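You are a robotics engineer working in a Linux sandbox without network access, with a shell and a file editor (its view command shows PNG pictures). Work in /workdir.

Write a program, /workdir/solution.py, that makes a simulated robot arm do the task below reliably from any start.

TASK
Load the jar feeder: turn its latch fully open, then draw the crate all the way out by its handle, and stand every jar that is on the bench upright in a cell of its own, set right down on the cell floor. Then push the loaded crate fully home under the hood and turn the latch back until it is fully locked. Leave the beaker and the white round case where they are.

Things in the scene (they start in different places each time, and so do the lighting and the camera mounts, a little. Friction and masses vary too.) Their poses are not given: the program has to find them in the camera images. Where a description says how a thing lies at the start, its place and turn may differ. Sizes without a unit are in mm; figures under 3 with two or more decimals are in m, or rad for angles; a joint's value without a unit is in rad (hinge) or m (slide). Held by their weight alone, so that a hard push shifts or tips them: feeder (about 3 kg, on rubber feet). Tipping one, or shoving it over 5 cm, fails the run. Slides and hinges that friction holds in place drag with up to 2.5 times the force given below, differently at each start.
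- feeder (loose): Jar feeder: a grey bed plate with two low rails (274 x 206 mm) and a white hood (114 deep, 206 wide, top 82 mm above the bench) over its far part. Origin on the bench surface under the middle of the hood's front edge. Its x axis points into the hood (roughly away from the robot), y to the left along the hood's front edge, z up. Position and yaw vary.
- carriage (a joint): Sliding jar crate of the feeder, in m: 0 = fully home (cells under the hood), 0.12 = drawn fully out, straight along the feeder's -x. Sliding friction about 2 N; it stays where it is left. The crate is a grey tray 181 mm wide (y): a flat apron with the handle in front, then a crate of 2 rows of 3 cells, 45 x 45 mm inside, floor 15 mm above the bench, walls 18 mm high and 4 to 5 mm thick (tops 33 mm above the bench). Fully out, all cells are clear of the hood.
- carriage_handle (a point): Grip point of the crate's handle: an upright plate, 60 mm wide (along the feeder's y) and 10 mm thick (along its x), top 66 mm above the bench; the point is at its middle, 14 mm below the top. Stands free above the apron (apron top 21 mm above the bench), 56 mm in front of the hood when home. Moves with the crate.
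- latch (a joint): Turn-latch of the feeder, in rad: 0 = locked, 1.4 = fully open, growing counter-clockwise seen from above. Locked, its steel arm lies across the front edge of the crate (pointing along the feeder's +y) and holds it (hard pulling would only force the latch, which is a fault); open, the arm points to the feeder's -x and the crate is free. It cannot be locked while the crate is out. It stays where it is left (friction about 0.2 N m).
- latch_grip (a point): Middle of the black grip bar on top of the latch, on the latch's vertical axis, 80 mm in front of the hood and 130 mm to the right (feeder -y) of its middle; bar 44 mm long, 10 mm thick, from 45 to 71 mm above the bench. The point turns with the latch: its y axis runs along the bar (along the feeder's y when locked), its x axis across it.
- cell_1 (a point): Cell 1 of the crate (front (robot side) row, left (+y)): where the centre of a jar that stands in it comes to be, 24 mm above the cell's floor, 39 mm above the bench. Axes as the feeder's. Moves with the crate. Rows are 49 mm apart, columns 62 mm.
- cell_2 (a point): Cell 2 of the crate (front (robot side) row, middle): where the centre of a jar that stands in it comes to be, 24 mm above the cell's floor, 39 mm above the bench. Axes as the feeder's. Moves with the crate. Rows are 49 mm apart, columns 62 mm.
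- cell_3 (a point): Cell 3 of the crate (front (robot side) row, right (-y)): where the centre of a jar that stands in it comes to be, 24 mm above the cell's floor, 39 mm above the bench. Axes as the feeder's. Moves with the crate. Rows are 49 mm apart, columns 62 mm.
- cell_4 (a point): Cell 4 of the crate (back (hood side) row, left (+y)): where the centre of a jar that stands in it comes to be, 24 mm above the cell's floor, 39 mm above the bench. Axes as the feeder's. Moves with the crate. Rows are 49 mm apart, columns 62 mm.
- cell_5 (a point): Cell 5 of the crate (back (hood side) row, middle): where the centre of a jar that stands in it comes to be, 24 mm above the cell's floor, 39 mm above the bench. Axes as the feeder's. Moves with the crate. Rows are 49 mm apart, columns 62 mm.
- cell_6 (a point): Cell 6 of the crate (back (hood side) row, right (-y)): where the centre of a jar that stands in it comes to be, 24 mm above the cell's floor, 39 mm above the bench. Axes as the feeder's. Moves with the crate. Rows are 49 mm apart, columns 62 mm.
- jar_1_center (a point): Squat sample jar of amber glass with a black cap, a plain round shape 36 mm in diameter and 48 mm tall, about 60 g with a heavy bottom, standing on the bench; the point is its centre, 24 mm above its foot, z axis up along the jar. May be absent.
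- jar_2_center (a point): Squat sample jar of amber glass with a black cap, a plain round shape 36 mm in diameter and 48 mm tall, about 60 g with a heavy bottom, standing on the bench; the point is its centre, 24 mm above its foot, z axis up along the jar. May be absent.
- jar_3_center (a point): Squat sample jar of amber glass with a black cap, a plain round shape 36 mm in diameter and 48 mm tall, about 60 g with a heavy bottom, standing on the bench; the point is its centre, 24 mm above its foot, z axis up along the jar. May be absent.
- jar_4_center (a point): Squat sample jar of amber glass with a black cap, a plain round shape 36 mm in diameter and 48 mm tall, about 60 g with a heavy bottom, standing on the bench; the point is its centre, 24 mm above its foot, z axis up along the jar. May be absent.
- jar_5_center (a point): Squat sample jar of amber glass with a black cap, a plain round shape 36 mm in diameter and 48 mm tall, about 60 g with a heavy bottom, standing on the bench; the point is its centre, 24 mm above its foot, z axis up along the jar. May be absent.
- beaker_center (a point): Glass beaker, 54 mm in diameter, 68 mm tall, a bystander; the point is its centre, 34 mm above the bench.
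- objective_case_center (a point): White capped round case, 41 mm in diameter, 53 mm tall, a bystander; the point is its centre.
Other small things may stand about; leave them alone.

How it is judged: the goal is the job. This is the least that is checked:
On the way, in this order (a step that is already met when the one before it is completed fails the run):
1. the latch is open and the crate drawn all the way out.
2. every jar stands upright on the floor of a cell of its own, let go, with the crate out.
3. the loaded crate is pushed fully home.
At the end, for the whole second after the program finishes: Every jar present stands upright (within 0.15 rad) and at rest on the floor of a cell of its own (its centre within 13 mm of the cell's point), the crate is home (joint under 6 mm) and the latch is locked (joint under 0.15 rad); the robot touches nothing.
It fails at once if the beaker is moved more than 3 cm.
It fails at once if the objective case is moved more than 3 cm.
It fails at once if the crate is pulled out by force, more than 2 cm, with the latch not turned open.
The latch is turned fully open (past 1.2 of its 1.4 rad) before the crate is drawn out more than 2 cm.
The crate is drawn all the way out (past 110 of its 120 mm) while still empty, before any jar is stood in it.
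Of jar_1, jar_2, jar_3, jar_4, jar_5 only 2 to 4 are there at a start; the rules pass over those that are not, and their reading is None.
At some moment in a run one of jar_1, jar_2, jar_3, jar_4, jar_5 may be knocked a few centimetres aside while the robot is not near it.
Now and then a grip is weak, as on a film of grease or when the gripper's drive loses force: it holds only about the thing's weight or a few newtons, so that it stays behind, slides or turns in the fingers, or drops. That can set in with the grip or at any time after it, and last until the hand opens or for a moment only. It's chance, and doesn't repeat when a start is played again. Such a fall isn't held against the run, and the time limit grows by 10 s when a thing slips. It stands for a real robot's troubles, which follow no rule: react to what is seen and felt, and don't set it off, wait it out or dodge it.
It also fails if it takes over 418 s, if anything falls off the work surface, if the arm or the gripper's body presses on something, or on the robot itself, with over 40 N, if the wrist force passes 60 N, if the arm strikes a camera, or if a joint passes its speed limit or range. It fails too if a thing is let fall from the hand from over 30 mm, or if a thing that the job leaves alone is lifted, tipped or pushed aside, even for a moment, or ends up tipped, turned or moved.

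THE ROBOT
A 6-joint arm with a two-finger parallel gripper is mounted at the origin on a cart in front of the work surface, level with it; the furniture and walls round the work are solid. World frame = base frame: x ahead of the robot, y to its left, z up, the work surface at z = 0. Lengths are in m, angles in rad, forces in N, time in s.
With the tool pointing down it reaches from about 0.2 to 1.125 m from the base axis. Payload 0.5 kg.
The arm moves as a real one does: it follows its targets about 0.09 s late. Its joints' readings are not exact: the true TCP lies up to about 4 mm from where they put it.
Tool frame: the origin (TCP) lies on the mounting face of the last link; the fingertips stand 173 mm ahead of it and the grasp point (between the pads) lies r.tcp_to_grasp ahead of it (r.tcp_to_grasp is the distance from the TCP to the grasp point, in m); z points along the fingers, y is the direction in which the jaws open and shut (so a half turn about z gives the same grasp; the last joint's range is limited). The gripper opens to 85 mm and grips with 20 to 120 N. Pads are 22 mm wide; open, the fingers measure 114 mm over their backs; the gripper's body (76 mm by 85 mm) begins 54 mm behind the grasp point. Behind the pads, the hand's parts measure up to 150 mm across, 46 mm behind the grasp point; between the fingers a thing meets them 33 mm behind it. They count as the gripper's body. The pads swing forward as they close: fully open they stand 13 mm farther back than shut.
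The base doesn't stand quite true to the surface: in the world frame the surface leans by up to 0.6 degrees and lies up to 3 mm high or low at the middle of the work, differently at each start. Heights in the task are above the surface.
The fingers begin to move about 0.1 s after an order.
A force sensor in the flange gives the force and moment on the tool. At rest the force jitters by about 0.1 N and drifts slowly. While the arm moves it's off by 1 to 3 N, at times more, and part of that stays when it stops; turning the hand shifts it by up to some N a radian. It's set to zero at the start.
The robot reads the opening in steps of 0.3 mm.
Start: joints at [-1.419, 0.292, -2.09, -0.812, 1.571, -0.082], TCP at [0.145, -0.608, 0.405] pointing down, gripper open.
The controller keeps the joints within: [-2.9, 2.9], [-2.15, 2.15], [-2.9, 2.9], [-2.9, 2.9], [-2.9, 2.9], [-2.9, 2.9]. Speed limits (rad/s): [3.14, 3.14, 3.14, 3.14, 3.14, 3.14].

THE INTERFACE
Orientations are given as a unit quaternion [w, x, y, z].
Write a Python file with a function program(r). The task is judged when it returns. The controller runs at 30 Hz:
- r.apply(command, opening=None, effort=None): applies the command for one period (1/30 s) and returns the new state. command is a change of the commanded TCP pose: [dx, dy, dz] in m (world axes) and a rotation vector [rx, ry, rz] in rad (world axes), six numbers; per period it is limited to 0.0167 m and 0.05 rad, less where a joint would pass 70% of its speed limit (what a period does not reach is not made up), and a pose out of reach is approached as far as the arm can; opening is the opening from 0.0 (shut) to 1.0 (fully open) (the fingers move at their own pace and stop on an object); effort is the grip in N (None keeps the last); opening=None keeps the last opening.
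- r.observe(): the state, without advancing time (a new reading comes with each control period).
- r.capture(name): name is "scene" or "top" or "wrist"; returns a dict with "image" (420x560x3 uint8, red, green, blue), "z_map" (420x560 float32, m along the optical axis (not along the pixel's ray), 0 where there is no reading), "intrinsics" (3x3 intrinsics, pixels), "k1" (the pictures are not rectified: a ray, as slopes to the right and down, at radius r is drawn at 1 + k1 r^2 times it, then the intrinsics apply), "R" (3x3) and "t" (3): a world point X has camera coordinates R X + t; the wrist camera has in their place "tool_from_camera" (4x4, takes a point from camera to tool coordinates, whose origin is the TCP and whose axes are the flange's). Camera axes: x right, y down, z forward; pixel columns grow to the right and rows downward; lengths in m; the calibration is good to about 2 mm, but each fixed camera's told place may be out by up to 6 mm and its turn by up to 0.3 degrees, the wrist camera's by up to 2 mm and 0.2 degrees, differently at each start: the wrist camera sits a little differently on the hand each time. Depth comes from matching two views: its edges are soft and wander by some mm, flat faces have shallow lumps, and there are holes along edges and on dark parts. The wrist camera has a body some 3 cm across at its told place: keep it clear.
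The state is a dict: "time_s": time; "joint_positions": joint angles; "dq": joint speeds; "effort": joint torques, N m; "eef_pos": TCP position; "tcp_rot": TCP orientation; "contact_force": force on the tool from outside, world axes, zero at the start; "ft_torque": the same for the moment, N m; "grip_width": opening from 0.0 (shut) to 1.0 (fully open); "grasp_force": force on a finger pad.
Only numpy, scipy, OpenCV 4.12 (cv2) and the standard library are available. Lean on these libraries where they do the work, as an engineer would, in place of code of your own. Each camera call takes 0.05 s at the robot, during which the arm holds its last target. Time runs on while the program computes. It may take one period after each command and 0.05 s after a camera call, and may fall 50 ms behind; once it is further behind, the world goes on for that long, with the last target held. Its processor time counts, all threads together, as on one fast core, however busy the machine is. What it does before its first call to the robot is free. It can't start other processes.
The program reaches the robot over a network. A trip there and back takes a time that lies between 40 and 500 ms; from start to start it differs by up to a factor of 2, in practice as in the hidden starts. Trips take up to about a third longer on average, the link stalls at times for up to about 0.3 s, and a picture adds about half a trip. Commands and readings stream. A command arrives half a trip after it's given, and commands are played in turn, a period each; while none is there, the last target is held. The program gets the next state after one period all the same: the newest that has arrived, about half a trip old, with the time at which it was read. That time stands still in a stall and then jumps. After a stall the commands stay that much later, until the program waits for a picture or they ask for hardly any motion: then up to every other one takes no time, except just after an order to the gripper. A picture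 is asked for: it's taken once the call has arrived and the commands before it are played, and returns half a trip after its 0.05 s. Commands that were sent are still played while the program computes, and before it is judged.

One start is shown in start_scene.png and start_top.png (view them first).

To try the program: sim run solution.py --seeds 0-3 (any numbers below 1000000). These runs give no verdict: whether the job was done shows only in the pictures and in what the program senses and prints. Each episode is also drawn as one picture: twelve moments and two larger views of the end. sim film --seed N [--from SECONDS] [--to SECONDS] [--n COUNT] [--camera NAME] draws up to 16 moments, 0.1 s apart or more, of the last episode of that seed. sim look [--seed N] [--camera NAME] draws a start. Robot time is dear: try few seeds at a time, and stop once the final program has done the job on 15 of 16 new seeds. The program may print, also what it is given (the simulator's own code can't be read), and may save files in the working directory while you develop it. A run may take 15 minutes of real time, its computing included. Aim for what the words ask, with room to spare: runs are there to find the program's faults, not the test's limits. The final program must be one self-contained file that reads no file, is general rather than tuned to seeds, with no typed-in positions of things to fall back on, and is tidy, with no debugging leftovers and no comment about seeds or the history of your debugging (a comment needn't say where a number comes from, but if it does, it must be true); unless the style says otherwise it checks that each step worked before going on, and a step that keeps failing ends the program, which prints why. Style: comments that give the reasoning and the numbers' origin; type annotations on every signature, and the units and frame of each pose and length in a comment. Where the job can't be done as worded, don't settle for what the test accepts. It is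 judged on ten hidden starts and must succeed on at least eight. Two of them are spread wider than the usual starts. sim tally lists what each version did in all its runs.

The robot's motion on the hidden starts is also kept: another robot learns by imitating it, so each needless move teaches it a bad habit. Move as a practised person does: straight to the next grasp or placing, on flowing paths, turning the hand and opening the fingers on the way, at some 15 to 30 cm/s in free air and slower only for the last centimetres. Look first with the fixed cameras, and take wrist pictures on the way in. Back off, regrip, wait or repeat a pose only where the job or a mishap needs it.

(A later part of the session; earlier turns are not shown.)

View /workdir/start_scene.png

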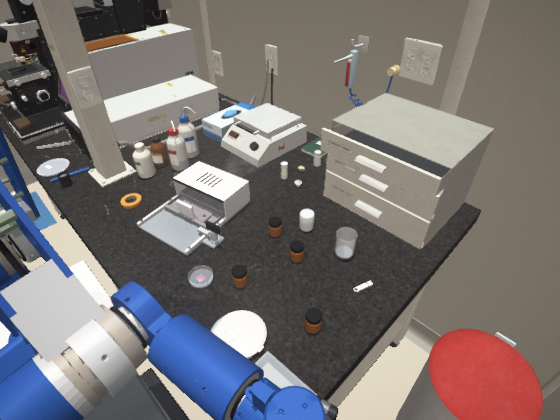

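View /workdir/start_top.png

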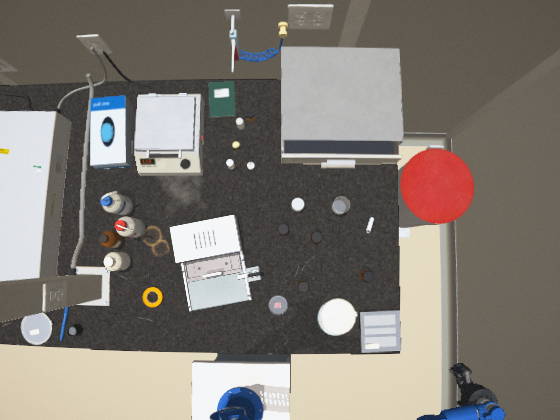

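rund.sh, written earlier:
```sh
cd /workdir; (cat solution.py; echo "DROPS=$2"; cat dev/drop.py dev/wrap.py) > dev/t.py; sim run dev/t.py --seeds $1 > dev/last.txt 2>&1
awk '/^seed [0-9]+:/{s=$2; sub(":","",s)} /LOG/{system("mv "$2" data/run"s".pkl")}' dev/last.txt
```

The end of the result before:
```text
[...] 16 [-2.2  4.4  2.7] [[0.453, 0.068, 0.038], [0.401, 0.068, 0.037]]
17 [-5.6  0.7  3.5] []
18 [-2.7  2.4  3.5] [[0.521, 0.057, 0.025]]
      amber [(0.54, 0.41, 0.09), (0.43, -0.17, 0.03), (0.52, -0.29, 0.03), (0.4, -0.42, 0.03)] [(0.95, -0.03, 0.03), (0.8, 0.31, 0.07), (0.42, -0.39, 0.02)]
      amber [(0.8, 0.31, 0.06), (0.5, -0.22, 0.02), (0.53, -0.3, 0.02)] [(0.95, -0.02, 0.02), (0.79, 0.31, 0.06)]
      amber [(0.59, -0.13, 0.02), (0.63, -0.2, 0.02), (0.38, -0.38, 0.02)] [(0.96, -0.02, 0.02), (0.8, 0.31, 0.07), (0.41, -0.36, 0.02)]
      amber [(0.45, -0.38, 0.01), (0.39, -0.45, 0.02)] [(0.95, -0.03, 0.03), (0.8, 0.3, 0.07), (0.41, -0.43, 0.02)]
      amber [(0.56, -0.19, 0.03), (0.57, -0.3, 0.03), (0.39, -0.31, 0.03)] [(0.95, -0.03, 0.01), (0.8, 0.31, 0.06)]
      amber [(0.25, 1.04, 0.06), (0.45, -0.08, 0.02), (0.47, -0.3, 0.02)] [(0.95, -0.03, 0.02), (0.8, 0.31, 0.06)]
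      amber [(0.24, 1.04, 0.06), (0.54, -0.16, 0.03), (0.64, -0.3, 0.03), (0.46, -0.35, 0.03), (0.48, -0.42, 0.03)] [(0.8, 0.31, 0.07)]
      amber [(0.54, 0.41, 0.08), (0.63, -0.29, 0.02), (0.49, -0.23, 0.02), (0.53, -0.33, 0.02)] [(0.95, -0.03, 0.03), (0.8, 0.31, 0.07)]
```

```bash
cd /workdir; cat > dev/ob.py <<'E'
import sys; sys.path.insert(0,'.')
from u import load,col
from solution import *
ims=[]
for s in (13,9):
    c=load(s)['top']; v=View(c,c['R'].T,-c['R'].T@c['t'],.008,.022); c=load(s)['scene']; w=View(c,c['R'].T,-c['R'].T@c['t'],.008,.022)
    for P in (v.obstacles(), w.points[w.height>.02]):
        im=np.zeros((600,900,3),np.uint8); P=P[np.argsort(P[:,2])]; P=P[P[:,2]<.4]; C=col(P[:,2][None],np.ones((1,len(P)),bool),-.02,.3)[0]
        for p,k in zip(P,C): cv2.circle(im,(int(430-p[1]*900),int(800-p[0]*900)),1,k.tolist(),-1)
        ims.append(im)
        m=(P[:,1]<-.13)&(P[:,1]>-.45)&(P[:,2]>.1)&(P[:,0]>.6); print(s,np.sort(P[m,0])[[0,3,20,200]], P[m][np.argsort(P[m,0])[:60],2].round(2)[::5])
cv2.imwrite('pics/w.png',np.vstack([np.hstack(ims[:2]),np.hstack(ims[2:])]))
E
python3 dev/ob.py
```

View /workdir/pics/w.png

```text
13 [0.7535882  0.75383854 0.7584306  0.7753069 ] [0.23 0.23 0.23 0.23 0.23 0.23 0.23 0.23 0.23 0.23 0.23 0.24]
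13 [0.7446393 0.7459006 0.7466834 0.7524247] [0.22 0.22 0.22 0.22 0.22 0.22 0.22 0.22 0.22 0.22 0.22 0.22]
9 [0.7574757  0.75950825 0.7631004  0.7791718 ] [0.22 0.22 0.23 0.22 0.22 0.23 0.23 0.23 0.23 0.23 0.22 0.23]
9 [0.74204046 0.7427653  0.74433917 0.751141  ] [0.22 0.22 0.22 0.22 0.22 0.22 0.22 0.22 0.22 0.22 0.22 0.22]
```

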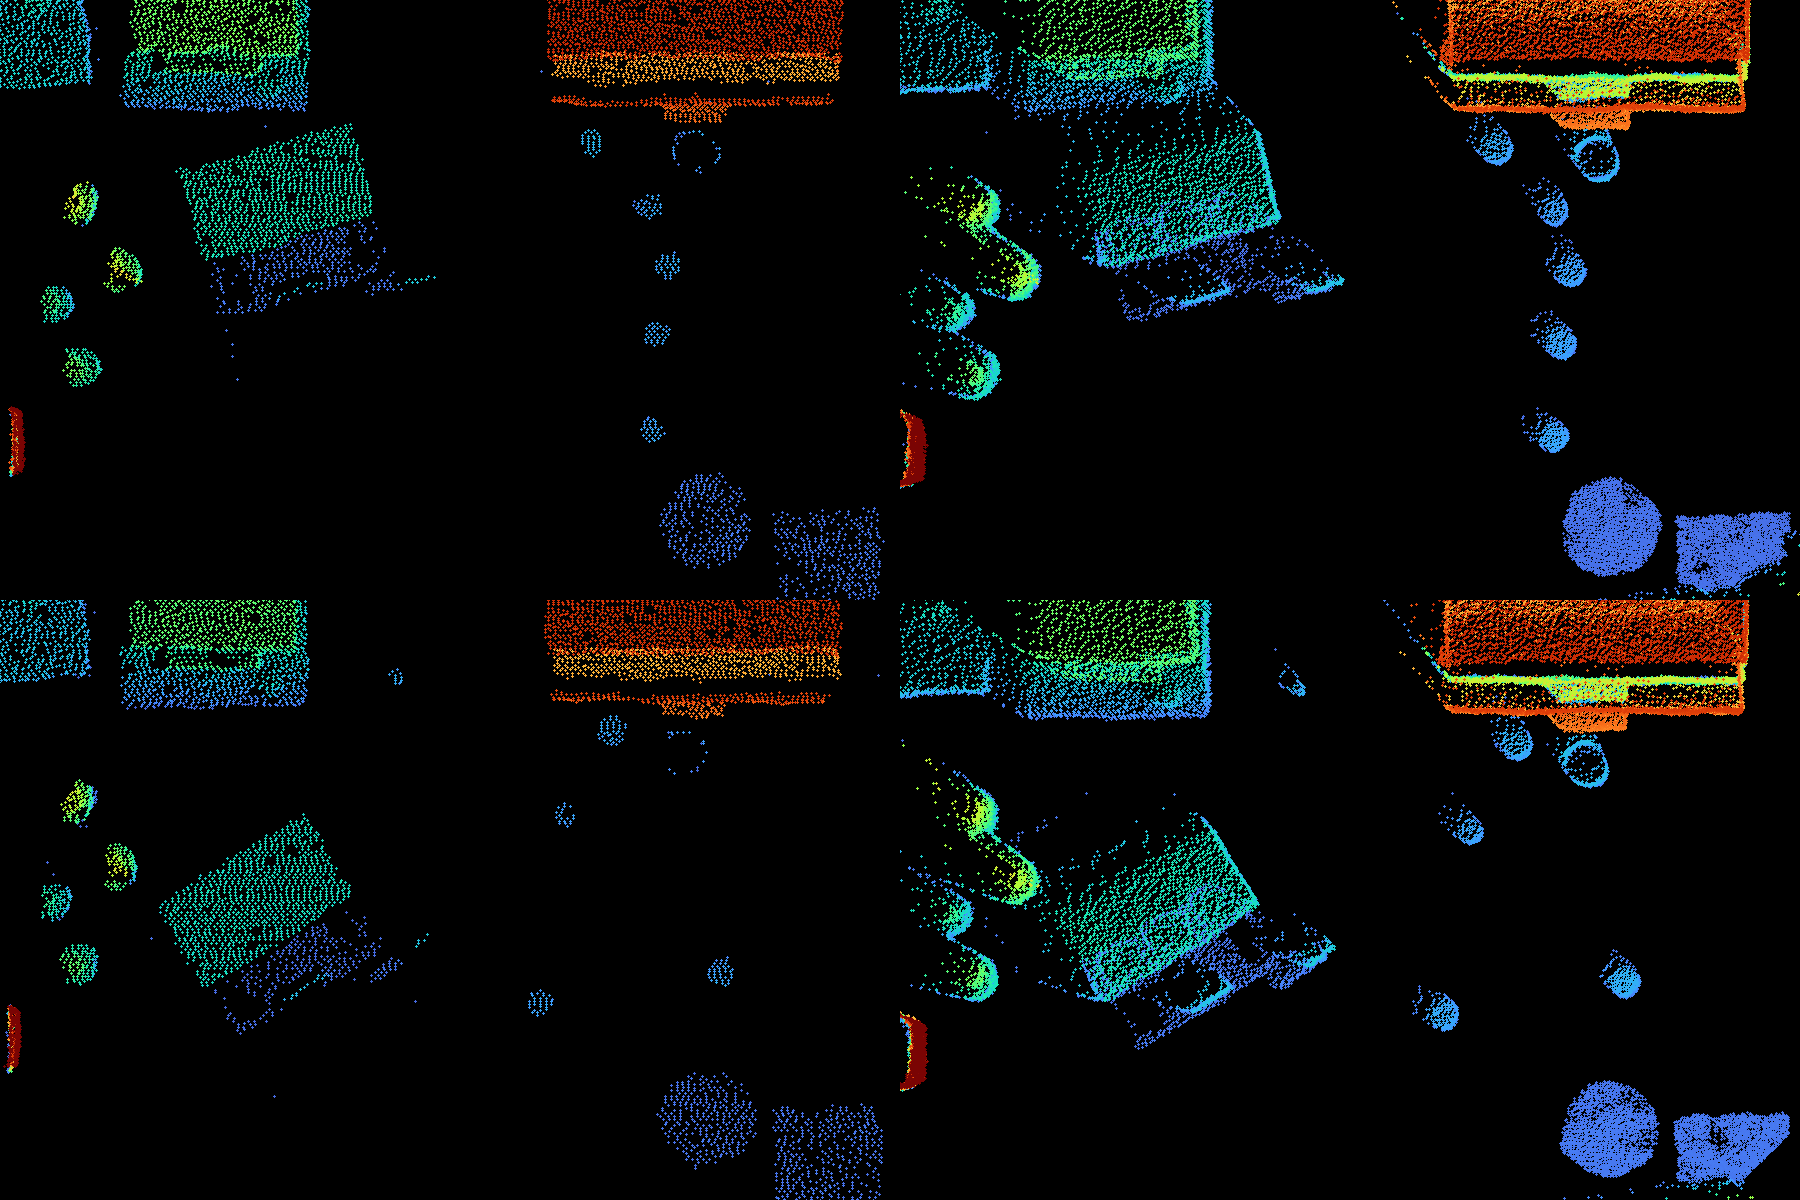

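```bash
cd /workdir; python3 - <<'E'
import sys; sys.path.insert(0,'dev'); from ed import Ed
e=Ed()
e.between("    def obstacles(self) -> Array:\n        \"\"\"World points (m) of what","        cubes =",'''    def obstacles(self, trusted: Array | bool = True) -> Array:
        """World points (m) of what stands up from the bench in the trusted pixels, one a 4 mm cube."""
        points = self.points[trusted & ~self.hand & (self.height > 2.5 * self.noise)]
''')
e.rep("self.view.obstacles()]","self.view.obstacles(self.view.smooth())]")
e.between("        self.waiting = [jar.centre for jar in top","        if not 0 <",'''        self.waiting = top.standing_jars(np.array([0.55, 0.0]), (0.36, 0.56))
''')
e.between("        # World points (m) of the things that stay put","        self.cleared:",'''        # World points (m) of the things that stay put: all but the jars and the feeder. Seen from
        # so far above, the points along edges lie where the things are, and are kept.
        points = top.obstacles()
        tracked = (np.abs(local(self.feeder, points) - [0.0, 0.0]) < [0.17, 0.115]).all(axis=1)
        tracked |= apart(points, compose(self.feeder, *LATCH_XY)) < 0.035
        for jar in self.waiting:
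            tracked |= apart(points, jar.centre) < 0.03
        self.clutter = points[~tracked | (points[:, 2] > HOVER)]
''')
e.rep("self.waiting = [centre + error for centre in self.waiting]","self.waiting = [Jar(jar.centre + error, jar.axis) for jar in self.waiting]")
e.between("        known = self.obstacles()","        if (np.abs(local(self.crate(), expected))",'''        known = self.obstacles()
        plans = [self.plan_grasp(jar, self.feeder[2], known) for jar in self.waiting]
        first = int(np.argmin([apart(pose, self.arm.pose) + (room < 0.006) for pose, room in plans]))
        expected, yaw = self.waiting.pop(first).centre, plans[first][0][3]
        self.hover(expected, yaw, JAR_GAP, max(HOVER, expected[2] + 0.06))
''')
e.rep("self.waiting.append(jar.centre)","self.waiting.append(jar)",2)
e.between('''        ring = np.array([spin(a)''',"    def accounted_for(",'''        def outline(part: Part, x: float) -> Array:
            """World points (m) round the top of a part centred at x (m) in the feeder frame."""
            xy = grid(part.half, 0.001)
            rim = np.dstack(xy)[part.outside(*xy) > -0.0005][::3]
            return raised((rim + [x, 0]) @ spin(self.feeder[2]).T + self.feeder[:2], part.level)

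        ring = np.array([spin(a)[:, 0] for a in np.linspace(0, 2 * np.pi, 36, endpoint=False)])
        return np.vstack(
            [self.clutter, outline(HOOD, HOOD_X), outline(HANDLE, HANDLE_X - self.slide),
             raised(compose(self.feeder, *LATCH_XY)[:2] + BAR.half[1] * ring, BAR.level)]
            + [raised(jar.centre[:2] + JAR_RADIUS * ring, JAR_LENGTH) for jar in self.waiting]
            + [raised(self.cell(n)[:2] + JAR_RADIUS * ring, CELL_FLOOR + JAR_LENGTH) for n in self.filled])

''')
e.rep("known = self.waiting + [self.cell","known = [jar.centre for jar in self.waiting] + [self.cell")
e.rep("        obstacles = obstacles[jar.outside(obstacles) > 0.009]\n","        own = (jar.outside(obstacles) < 0.006) | (apart(obstacles, jar.centre) < JAR_RADIUS + 0.001)\n        obstacles = obstacles[~own]\n")
e.between("            return roomiest([(np.r_[jar.centre, heading, 0.0]","        # The jaws must be square",'''            # Hard by the hood or a neighbour, the hand may have to lean away from it.
            return roomiest([(np.r_[jar.centre, heading, pitch], 0.002 * abs(heading - yaw) + 0.025 * abs(pitch))
                             for heading in self.headings(jar.centre, yaw, 0.15)
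                             for pitch in (0.0, -0.3, 0.3)], obstacles)
''')
e.rep("self.waiting.append(goal[:3] + hand_rotation(goal).apply(held.centre))","to_world = hand_rotation(goal)\n                    self.waiting.append(Jar(goal[:3] + to_world.apply(held.centre), to_world.apply(held.axis)))")
e.rep("self.waiting.append(np.r_[lost_at[0][:2], JAR_LENGTH / 2])","self.waiting.append(Jar(np.r_[lost_at[0][:2], JAR_LENGTH / 2], UP))")
e.rep("all(apart(spot, w) > 0.06 for w in self.waiting)","all(apart(spot, jar.centre) > 0.05 for jar in self.waiting)")
e.rep("self.waiting.append(point)","self.waiting.append(Jar(point, UP))")
e.rep('''        self.wait(1.5, lambda: self.state["grasp_force"] > grip / 2 or self.gap() < width - 0.006)
''','''        self.wait(1.5, lambda: self.gap() < width + 0.002)
        self.wait(0.13, lambda: self.state["grasp_force"] > grip / 2)  # or they close on past it
''')
e.rep('''            self.arm.wait(0.1)
        self.arm.release(PLATE_GAP)''','''            self.arm.arrive()  # a bar that stayed behind has spread the fingers: know how far
        self.arm.release(PLATE_GAP)''')
e.save()
E
sed -i "s/print(s,F.round(3)/print(s,F.round(3)/" dev/off.py
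bash dev/rund.sh 0-2 "[.14,None,None,.09,None,None,.03]"; grep -vE "hood \[|look t=|crate \[|cell [0-9]|rails|slide|latch [0-9]" dev/last.txt
```

```text
seed 0: ran (30.46 s, 0.49 s of it while the program computed)
  peaks (forces smoothed over 0.04 s; joint_speed as a share of its limit): {'wrist_N': 17.12, 'joint_speed': 0.49}
  printed:
    3 jars to load
      jar Jar(centre=array([ 0.44242082, -0.15169429,  0.0277832 ]), axis=array([0., 0., 1.])) moved [-2.  -2.  -1.4] grasp [ 0.442 -0.152  0.028  0.089  0.   ] 0.015223457549709073
      INJECT drop at [ 0.436 -0.     0.129  0.089  0.   ]
    a jar slipped from the fingers
      jar Jar(centre=array([0.44649171, 0.01563813, 0.03723738]), axis=array([-0.03445737,  0.58745954, -0.80851962])) moved [ 17.6 -61.9  13.2] grasp [0.447 0.011 0.032 1.629 0.8  ] 0.0
    no room for the fingers round a jar
      jar Jar(centre=array([0.44757817, 0.00558509, 0.04887902]), axis=array([ 0.06208846, -0.59268965,  0.80303425])) moved [  1.1 -10.1  11.6] grasp [ 0.448  0.002  0.053  1.675 -0.319] 0.012943781725939924
      held [ 2.6 -0.4  4. ] [-0.315  0.023 -0.949] 0.0003007543317183753
       WEAK jar -0.02 0.02
    stopped: the jar is not where it should be
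    LOG data/r_102816.pkl
seed 1: ran (118.47 s, 1.77 s of it while the program computed)
  peaks (forces smoothed over 0.04 s; joint_speed as a share of its limit): {'wrist_N': 16.44, 'joint_speed': 0.57}
  printed:
    2 jars to load
      jar Jar(centre=array([ 0.50796289, -0.20736996,  0.02601347]), axis=array([0., 0., 1.])) moved [ 0.  -3.   4.7] grasp [ 0.508 -0.207  0.026  0.14   0.   ] 0.019509271299896824
      INJECT drop at [ 0.516 -0.112  0.124  0.14   0.   ]
    a jar slipped from the fingers
      jar Jar(centre=array([ 0.54229622, -0.28803662,  0.02590234]), axis=array([0., 0., 1.])) moved [-3.  -1.   5.3] grasp [ 0.542 -0.288  0.026  0.14   0.   ] 0.0463589746674436
      held [-1.1 -0.2 -0.9] [ 0.011 -0.004 -1.   ] 0.0002984027844274914
      set down [ 1.7 -0.1  0.6  0.4 -5.5] -0.30000000000000165 11.971082288835655 23.068146407604218
    looking for a jar with the wrist camera
      jar Jar(centre=array([ 0.57431868, -0.15980474,  0.01948533]), axis=array([ 0.79676654, -0.60417302, -0.01174942])) moved [  4.2 -11.5 -14.6] grasp [ 0.572 -0.158  0.013 -0.649  0.396] 0.016703100606229995
      held [-1.7 -0.  -6.2] [ 0.929 -0.001 -0.371] 0.00030360714088306824
      set down [ 0.7  0.2  0.1  1.2 -1.2] -0.29999999999999816 10.837414433570043 22.734510898590088
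      jar Jar(centre=array([ 0.50817347, -0.20656419,  0.01854253]), axis=array([ 0.79655061, -0.60447018, -0.01108731])) moved [ 0.2  0.8 -1.5] grasp [ 0.506 -0.205  0.013 -0.649  0.395] 0.0594838961826325
      held [-0.2 -0.  -8.6] [ 0.926 -0.006 -0.377] 0.0003039129385819274
      set down [ 0.4  0.1 -0.1  0.2 -0.8] -0.29999999999999993 11.29851358837476 22.926902174949646
      jar Jar(centre=array([ 0.50872779, -0.20566233,  0.01830783]), axis=array([ 0.80736768, -0.58984473, -0.01551217])) moved [ 0.8  1.7 -1.9] grasp [ 0.507 -0.204  0.012 -0.631  0.397] 0.06589647890992134
      held [-1.1 -0.  -8.8] [ 0.926 -0.023 -0.377] 0.00030131658964176883
      set down [ 0.6 -0.  -0.1  0.8 -1.2] -0.29999999999999993 12.129801845707055 22.6902374625206
      jar Jar(centre=array([ 0.5088102 , -0.20631152,  0.01906103]), axis=array([ 0.82849126, -0.55987652, -0.01185338])) moved [ 0.8  1.1 -1.1] grasp [ 0.507 -0.205  0.013 -0.594  0.396] 0.05298793457349034
      held [-1.1 -0.1 -8.1] [ 0.927 -0.03  -0.373] 0.00030074919822044646
      set down [ 0.5  0.2 -0.1  0.8 -1.4] -0.29999999999999816 12.132290153211407 22.4243026971817
      jar Jar(centre=array([ 0.50856234, -0.20624861,  0.01902934]), axis=array([ 0.8496717 , -0.52708156, -0.01558938])) moved [ 0.6  1.1 -1.1] grasp [ 0.506 -0.205  0.013 -0.555  0.397] 0.04250915988337257
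      held [-1.  -0.1 -8.3] [ 0.928  0.002 -0.373] 0.0002868182432317519
      set down [-0.3  0.7 -5.2  0.9  1.7] -5.0 2.0535805541837893 17.597550451755524
      jar Jar(centre=array([ 0.50731293, -0.20503461,  0.01842772]), axis=array([ 0.84973081, -0.52713112, -0.00950468])) moved [-0.6  2.3 -1.8] grasp [ 0.505 -0.204  0.012 -0.555  0.395] 0.06562175871851315
      held [-0.4 -0.1 -9.4] [ 0.927 -0.018 -0.375] 0.00027880432851582274
      set down [ 0.5  0.2 -0.1  0.8 -1.1] -0.29999999999999816 12.644139241089102 23.09162825345993
      jar Jar(centre=array([ 0.50782128, -0.20590256,  0.01825821]), axis=array([ 0.85942765, -0.5110128 , -0.01581243])) moved [-0.1  1.5 -2. ] grasp [ 0.506 -0.205  0.012 -0.536  0.397] 0.03827135108248798
      held [-0.4 -0.2 -9.5] [ 0.927 -0.021 -0.374] 0.0002835213329568931
      set down [ 0.6  0.3  0.1  1.  -1.4] -0.29999999999999993 14.28517941637822 22.823695242404938
      jar Jar(centre=array([ 0.50833584, -0.20561185,  0.01849831]), axis=array([ 0.87113659, -0.49094446, -0.00972564])) moved [ 0.4  1.8 -1.4] grasp [ 0.506 -0.204  0.013 -0.513  0.395] 0.04547697613130412
      held [-0.9 -0.  -8.9] [ 0.927 -0.036 -0.373] 0.00029581381436187895
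      set down [ 0.4  0.4 -0.3  1.  -0.7] -0.29999999999999816 13.014965530925437 22.316717505455017
      jar Jar(centre=array([ 0.50818773, -0.20598506,  0.01850306]), axis=array([ 0.88852501, -0.45865405, -0.01263984])) moved [ 0.2  1.4 -1.8] grasp [ 0.506 -0.205  0.013 -0.477  0.396] 0.03589154746321759
      held [-0.4 -0.1 -9.3] [ 0.927  0.008 -0.375] 0.00028522928301587085
      set down [ 0.3  0.3 -0.1  1.  -0.5] -0.29999999999999816 14.828874326127684 23.600983321666718
      jar Jar(centre=array([ 0.50806699, -0.20609426,  0.01872585]), axis=array([ 0.89507851, -0.44572785, -0.01269403])) moved [ 0.1  1.3 -1.4] grasp [ 0.506 -0.205  0.013 -0.462  0.396] 0.02395695549464204
      held [-0.6 -0.  -8.9] [ 0.925 -0.011 -0.38 ] 0.00029904780953586216
      set down [-0.4  0.6 -0.1  0.6  2.2] -0.29999999999999993 15.166651563442976 23.140236139297485
      jar Jar(centre=array([ 0.50799425, -0.20670194,  0.01863162]), axis=array([ 0.90530248, -0.42458778, -0.01235451])) moved [ 0.   0.7 -1.5] grasp [ 0.506 -0.206  0.013 -0.439  0.396] 0.03625847001601713
      held [ 0.9 -0.1 -6. ] [ 0.849  0.005 -0.529] 0.00030894978337055873
      set down [-0.5  0.5 -0.1  0.7  2.6] -0.29999999999999993 15.461376942706346 26.843783855438232
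    stopped: the jars could not all be stood in the crate
    LOG data/r_107072.pkl
seed 2: ran (59.16 s, 0.32 s of it while the program computed)
  peaks (forces smoothed over 0.04 s; joint_speed as a share of its limit): {'wrist_N': 28.67, 'joint_speed': 0.5}
  printed:
    3 jars to load
      jar Jar(centre=array([ 0.60255299, -0.13174339,  0.0216719 ]), axis=array([0., 0., 1.])) moved [ 1.  -2.   0.5] grasp [ 0.603 -0.132  0.022 -0.076  0.   ] 0.016863348262374667
      INJECT drop at [ 0.552  0.06   0.123 -0.076  0.   ]
    a jar slipped from the fingers
      jar Jar(centre=array([ 0.63821966, -0.19741006,  0.02342868]), axis=array([0., 0., 1.])) moved [ 2.  -1.   2.7] grasp [ 0.638 -0.197  0.023 -0.077  0.   ] 0.01649511583037897
      held [-0.8 -0.3 -0.8] [-0.006 -0.007 -1.   ] 0.0002992062947565089
      set down [ 1.7  0.7  1.2  1.2 -7. ] -0.30000000000000165 14.504451598365078 22.94986993074417
      jar Jar(centre=array([ 0.39888632, -0.37707673,  0.02106856]), axis=array([0., 0., 1.])) moved [ 0.  -2.   2.9] grasp [ 0.399 -0.377  0.021 -0.074  0.   ] 0.034753361208918164
      held [-1.1 -0.3 -1.3] [-0.008  0.004 -1.   ] 0.00030800467229031084
      set down [ 1.2  0.3  0.1  0.1 -2.8] -0.30000000000000165 7.177209419820176 22.124970853328705
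    done: the jars are loaded, the crate is home and the latch is locked
    LOG data/r_94838.pkl
seed 0 drawn, picture: /workdir/pics/film_29_0.png
seed 1 drawn, picture: /workdir/pics/film_29_1.png
seed 2 drawn, picture: /workdir/pics/film_29_2.png
3 run
```

```bash
cd /workdir; cp data/run0.pkl data/drop0.pkl; cp data/run1.pkl data/drop1.pkl; python3 dev/show.py data/run0.pkl 4 5 6; cp pics/w.png pics/w0.png; python3 dev/show.py data/run1.pkl 4 5 6 7 8 9; grep -n "set down \[-0.3" dev/last.txt; python3 dev/pk.py 1 2
```

View /workdir/pics/w0.png

View /workdir/pics/w.png

```text
80:      set down [-0.3  0.7 -5.2  0.9  1.7] -5.0 2.0535805541837893 17.597550451755524
1 3 21 22 4 11 12 2 10 12 10 12 6 15 6 16 4 3 8 17 4 19 4 14 4 18 6 18 5 16
2 3 14 17 4 4 6 15 13 7 28W 9
```

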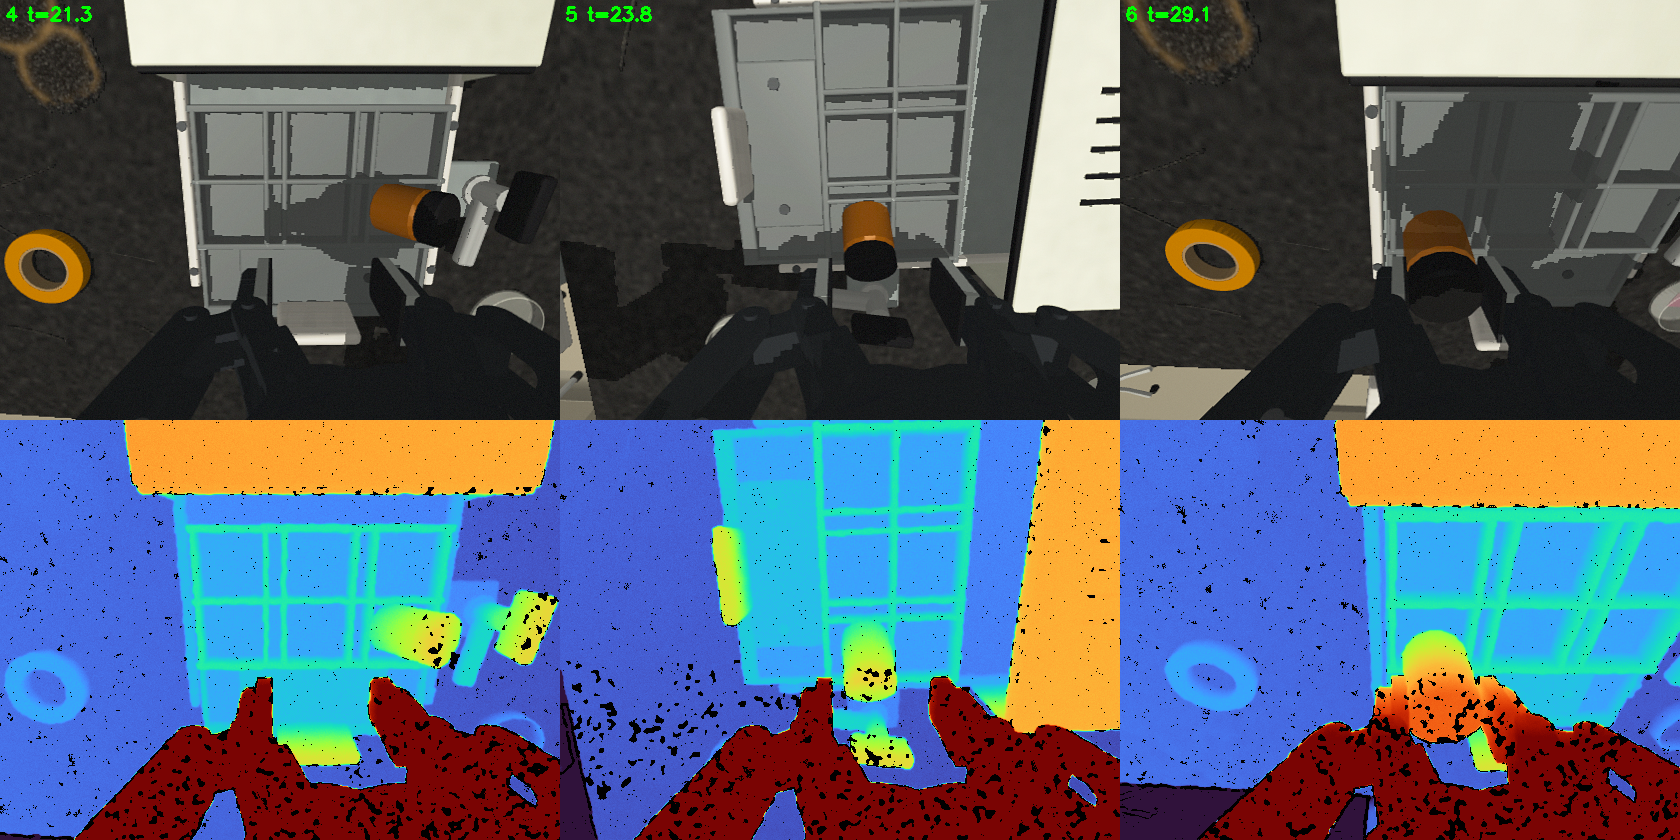

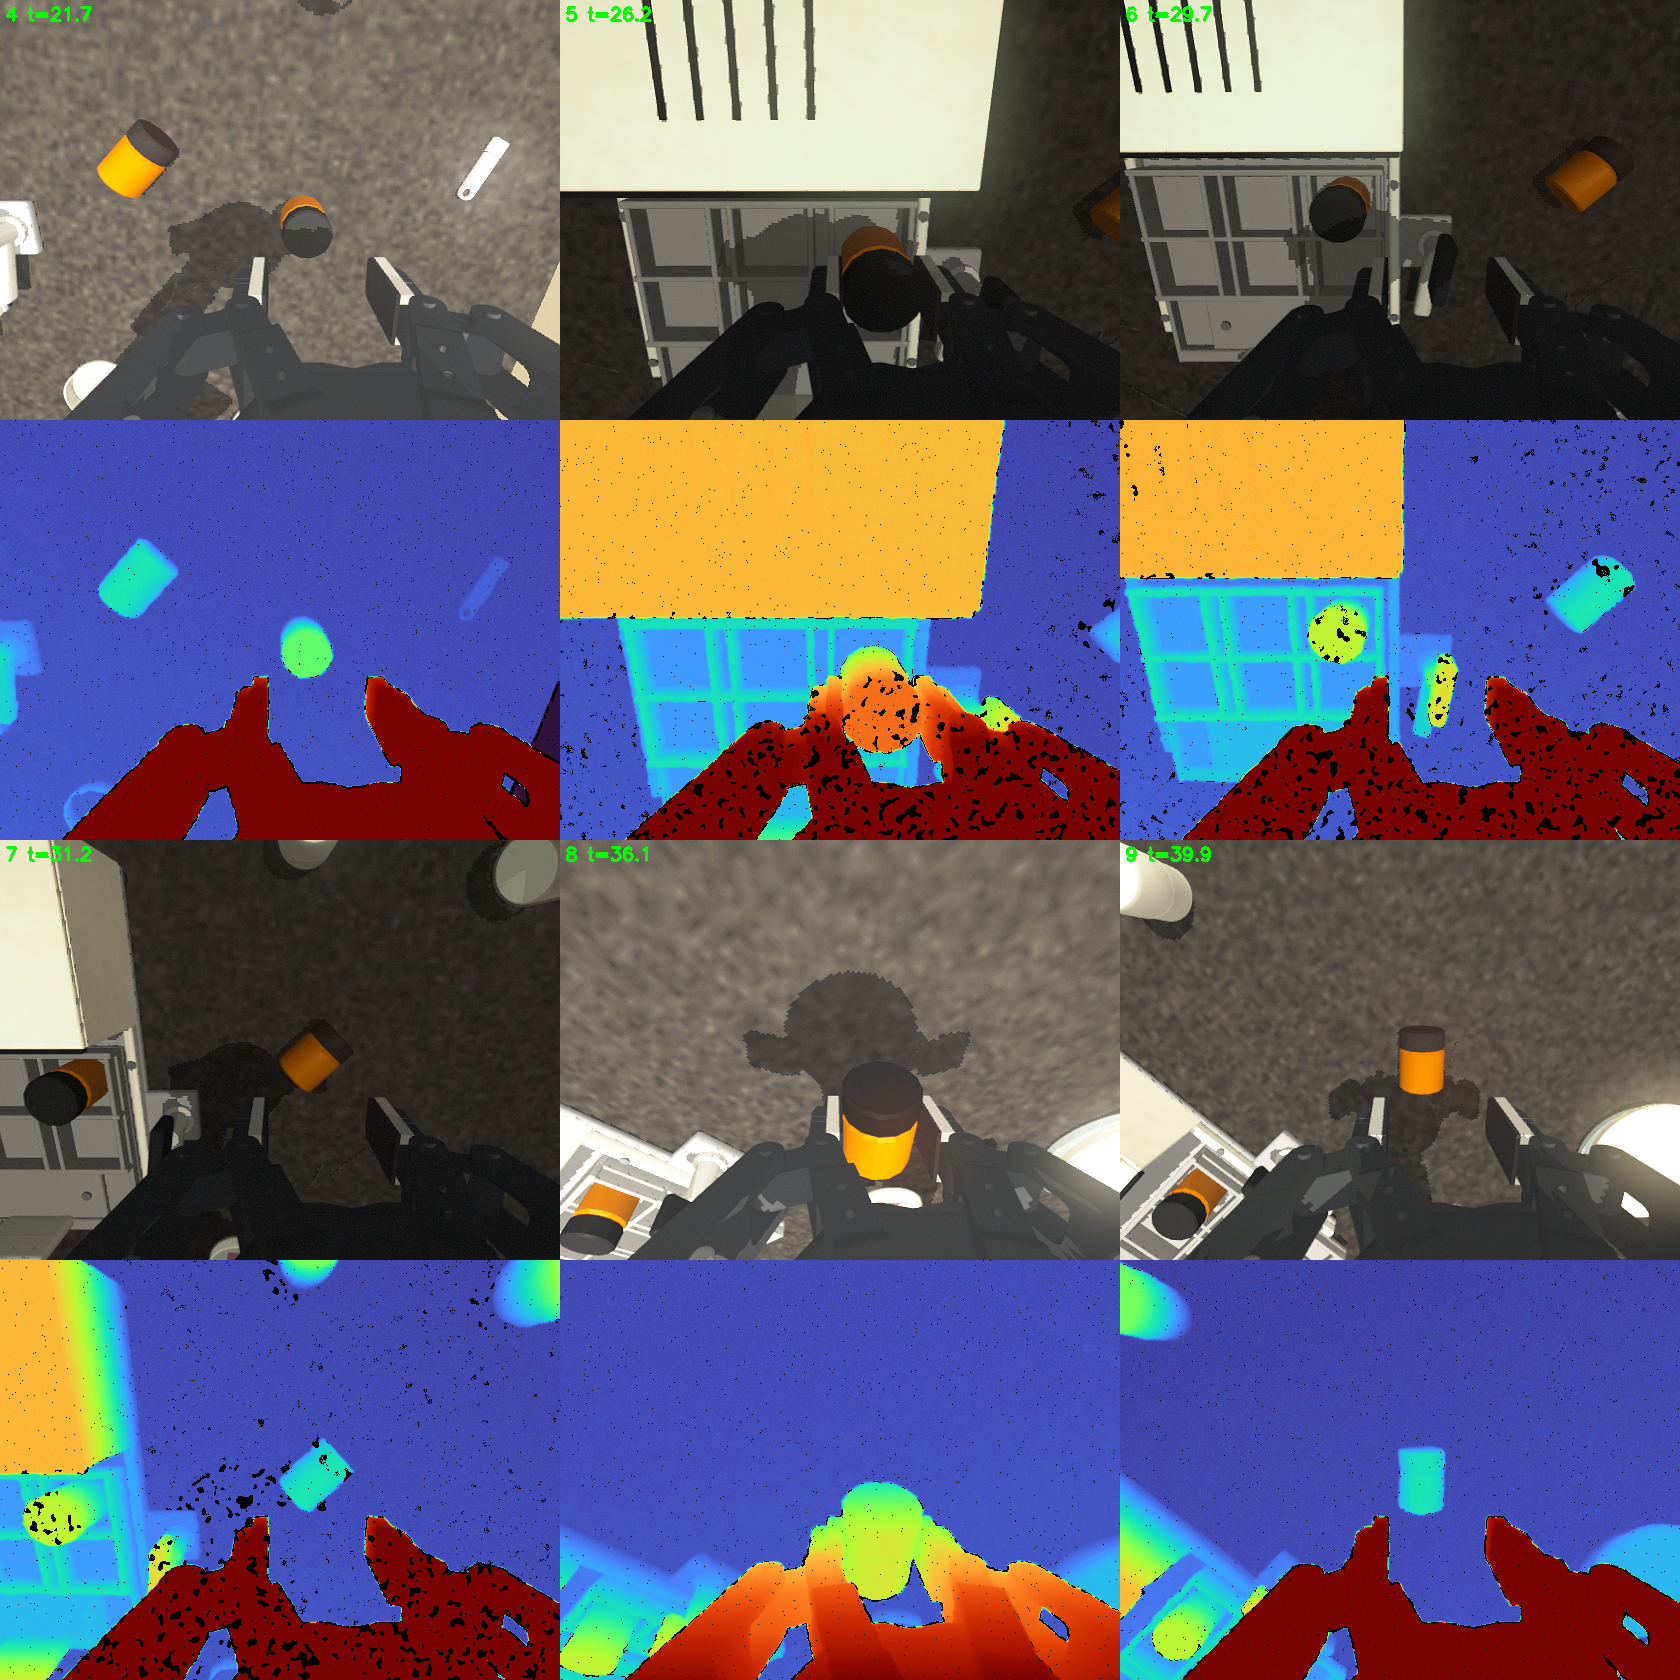

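```bash
cd /workdir; cat > dev/fk.py <<'E'
import pickle,numpy as np
from scipy.spatial.transform import Rotation as Ro
S=[s for f in ('drop8','drop0','drop1') for s,_,_ in pickle.load(open(f'data/{f}.pkl','rb'))['log'][::5]]
q=np.array([s['joint_positions'] for s in S]); p=np.array([s['eef_pos'] for s in S]); z=Ro.from_quat([s['tcp_rot'] for s in S],scalar_first=True).apply([0,0,1])
c,s=np.cos(q[:,0]),np.sin(q[:,0]); rad=lambda v:v[:,0]*c+v[:,1]*s; tan=lambda v:-v[:,0]*s+v[:,1]*c
print('lateral',np.linalg.lstsq(np.c_[np.ones(len(q)),tan(z)],tan(p),rcond=None)[:2]); d6=np.linalg.lstsq(np.c_[np.ones(len(q)),tan(z)],tan(p),rcond=None)[0][1]
w=p-d6*z
for s3 in(1,-1):
  for s4 in(1,-1):
    a=[q[:,1],q[:,1]+s3*q[:,2],q[:,1]+s3*q[:,2]+s4*q[:,3]]; A=np.c_[np.ones(len(q)),*[f(x) for x in a for f in(np.sin,np.cos)]]
    for y in (rad(w),w[:,2]):
        x=np.linalg.lstsq(A,y,rcond=None)[0]; print(s3,s4,x.round(3),(A@x-y).std().round(5))
print(q.min(0),q.max(0))
E
python3 dev/fk.py; python3 - <<'E'
import pickle
d=pickle.load(open('/workdir/data/run2.pkl','rb')); print([round(p[2]['time_s'],1) for p in d['pics']])
E
python3 dev/tr.py data/run2.pkl 48 50.8 3
```

View /workdir/pics/part_0_8.png

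```text
lateral (array([0.05108, 0.03814]), array([1.3424325e-30]))
1 1 [ 0.033 -0.056  0.667 -0.02   0.438 -0.008 -0.055] 0.00189
1 1 [ 0.224 -0.818  0.093 -0.567  0.208  0.155  0.108] 0.00762
1 -1 [ 0.415 -0.364  0.21  -0.171  0.408 -0.024  0.065] 0.00291
1 -1 [-0.238 -0.352  0.799 -0.137  0.051  0.165 -0.032] 0.00995
-1 1 [ 0.     0.557  0.     0.459 -0.     0.147  0.   ] 0.0
-1 1 [ 0.242  0.     0.557 -0.     0.459  0.     0.147] 0.0
-1 -1 [ 0.242  0.565  0.023  0.439  0.156 -0.037 -0.009] 0.00121
-1 -1 [ 0.492 -0.115  0.314  0.284  0.519 -0.081  0.136] 0.00358
[-1.41881868  0.12079538 -2.79389369 -2.23148027  0.8251074  -1.9686462 ] [ 0.25786579  0.98598197 -1.95349273 -0.53834216  1.86981409  1.83737723]
[0.3, 4.2, 10.8, 17.7, 23.3, 25.7, 30.5, 35.8, 41.6, 46.4, 52.2, 57.6]
48.04 [436.2 128.   45. ] [-60.3   4.6   0. ] yaw -1.651 F [-5.1 -0.1  4. ] Mz 0.03 w 15.9/16 g 2.0
48.16 [448.1 127.1  44.9] [-62.9   4.9  -0.1] yaw -1.652 F [-4.6 -3.5  3.4] Mz 0.05 w 15.9/16 g 1.9
48.27 [463.9 125.9  45. ] [-61.4   4.9  -0. ] yaw -1.652 F [-5.3 -2.4  2.5] Mz 0.05 w 15.9/16 g 1.9
48.37 [477.7 124.8  45.1] [-59.7   4.8   0.1] yaw -1.653 F [-4.  -1.7  1.5] Mz 0.06 w 15.9/16 g 1.9
48.46 [491.4 123.7  45.1] [-53.5   4.3   0.1] yaw -1.653 F [-3.9 -1.4  1. ] Mz 0.05 w 15.9/16 g 1.8
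48.58 [508.5 122.4  45.2] [-40.7   3.3   0.2] yaw -1.653 F [-3.7 -1.4  0.5] Mz 0.05 w 15.9/16 g 1.8
48.67 [521.7 121.4  45.3] [-31.2   2.6   0.2] yaw -1.653 F [-5.   0.  -0.2] Mz 0.04 w 15.9/16 g 1.8
48.75 [532.7 120.5  45.3] [-23.1   2.    0.3] yaw -1.653 F [-3.  -0.2 -1. ] Mz 0.04 w 15.9/16 g 1.6
48.85 [542.4 119.7  45.4] [-14.7   1.3   0.4] yaw -1.653 F [-3.2  0.1 -1.4] Mz 0.04 w 15.9/16 g 1.4
48.97 [548.5 119.3  45.4] [-8.8  0.9  0.4] yaw -1.653 F [-3.4  0.3 -0.8] Mz 0.03 w 15.9/16 g 1.3
49.08 [552.2 119.   45.4] [-5.1  0.6  0.4] yaw -1.653 F [-3.8 -0.4 -1.3] Mz 0.04 w 15.9/16 g 1.4
49.16 [553.1 119.   45.2] [-4.2  0.6  0.2] yaw -1.652 F [-15.4   0.5  14.4] Mz 0.08 w 16.2/16 g 7.3
49.23 [553.4 119.   45.1] [-3.9  0.7  0.1] yaw -1.651 F [-18.4  -0.3  18.7] Mz 0.06 w 16.2/16 g 8.9
49.38 [553.5 119.1  45. ] [-3.8  0.7  0. ] yaw -1.651 F [-19.7  -0.4  21.1] Mz 0.06 w 16.2/30 g 9.7
49.48 [553.5 119.1  45. ] [-3.8  0.7 -0. ] yaw -1.651 F [-19.1  -0.1  19.2] Mz 0.06 w 16.2/30 g 9.2
49.56 [553.5 119.1  45. ] [-3.8  0.7 -0.4] yaw -1.651 F [-18.9   0.   19.2] Mz 0.05 w 16.2/30 g 9.2
49.66 [553.6 119.1  45. ] [-3.8  0.7 -2.8] yaw -1.651 F [-18.8  -0.1  19.3] Mz 0.06 w 16.2/30 g 9.2
49.72 [555.1 119.   45.3] [-2.2  0.6 -9.5] yaw -1.651 F [-0.3 -0.3 -0.2] Mz 0.01 w 20.6/30 g 0.0
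49.88 [558.7 118.7  46.6] [  1.4   0.3 -20.5] yaw -1.653 F [-0.6 -0.1 -0.3] Mz 0.00 w 30.1/30 g 0.0
49.96 [558.8 118.5  46.5] [  1.6   0.6 -35.9] yaw -1.653 F [-0.5 -0.4 -0.1] Mz 0.01 w 30.1/30 g 0.0
50.08 [558.6 118.5  45.8] [  2.2   2.8 -50.5] yaw -1.653 F [-0.2 -0.6 -1.1] Mz -0.01 w 30.1/30 g 0.0
50.17 [558.2 118.5  48.7] [  3.6   8.  -56.3] yaw -1.653 F [-0.1 -0.4 -1.2] Mz 0.00 w 30.1/30 g 0.0
50.26 [557.8 118.4  55.6] [  5.9  16.2 -53.1] yaw -1.653 F [-0.  -0.8 -0.7] Mz 0.00 w 30.1/30 g 0.0
50.37 [556.8 118.3  71.1] [  8.3  26.2 -38.5] yaw -1.651 F [-0.7 -0.5 -0.5] Mz 0.01 w 30.1/30 g 0.0
50.48 [556.4 116.8  89.4] [ 11.4  35.2 -20.2] yaw -1.630 F [-0.4  0.4 -0.5] Mz -0.00 w 30.1/30 g 0.0
50.57 [555.6 113.7  99.6] [ 14.3  42.7 -10. ] yaw -1.593 F [ 0.2  0.1 -0.3] Mz 0.01 w 30.1/30 g 0.0
50.62 [555.6 110.3 105. ] [17.7 49.8 -4.5] yaw -1.553 F [-0.7 -0.7  0.2] Mz 0.01 w 30.1/30 g 0.0
50.77 [553.2  97.3 110.9] [18.9 47.3  1.4] yaw -1.407 F [-0.1  1.2  0.1] Mz -0.01 w 30.1/30 g 0.0
```

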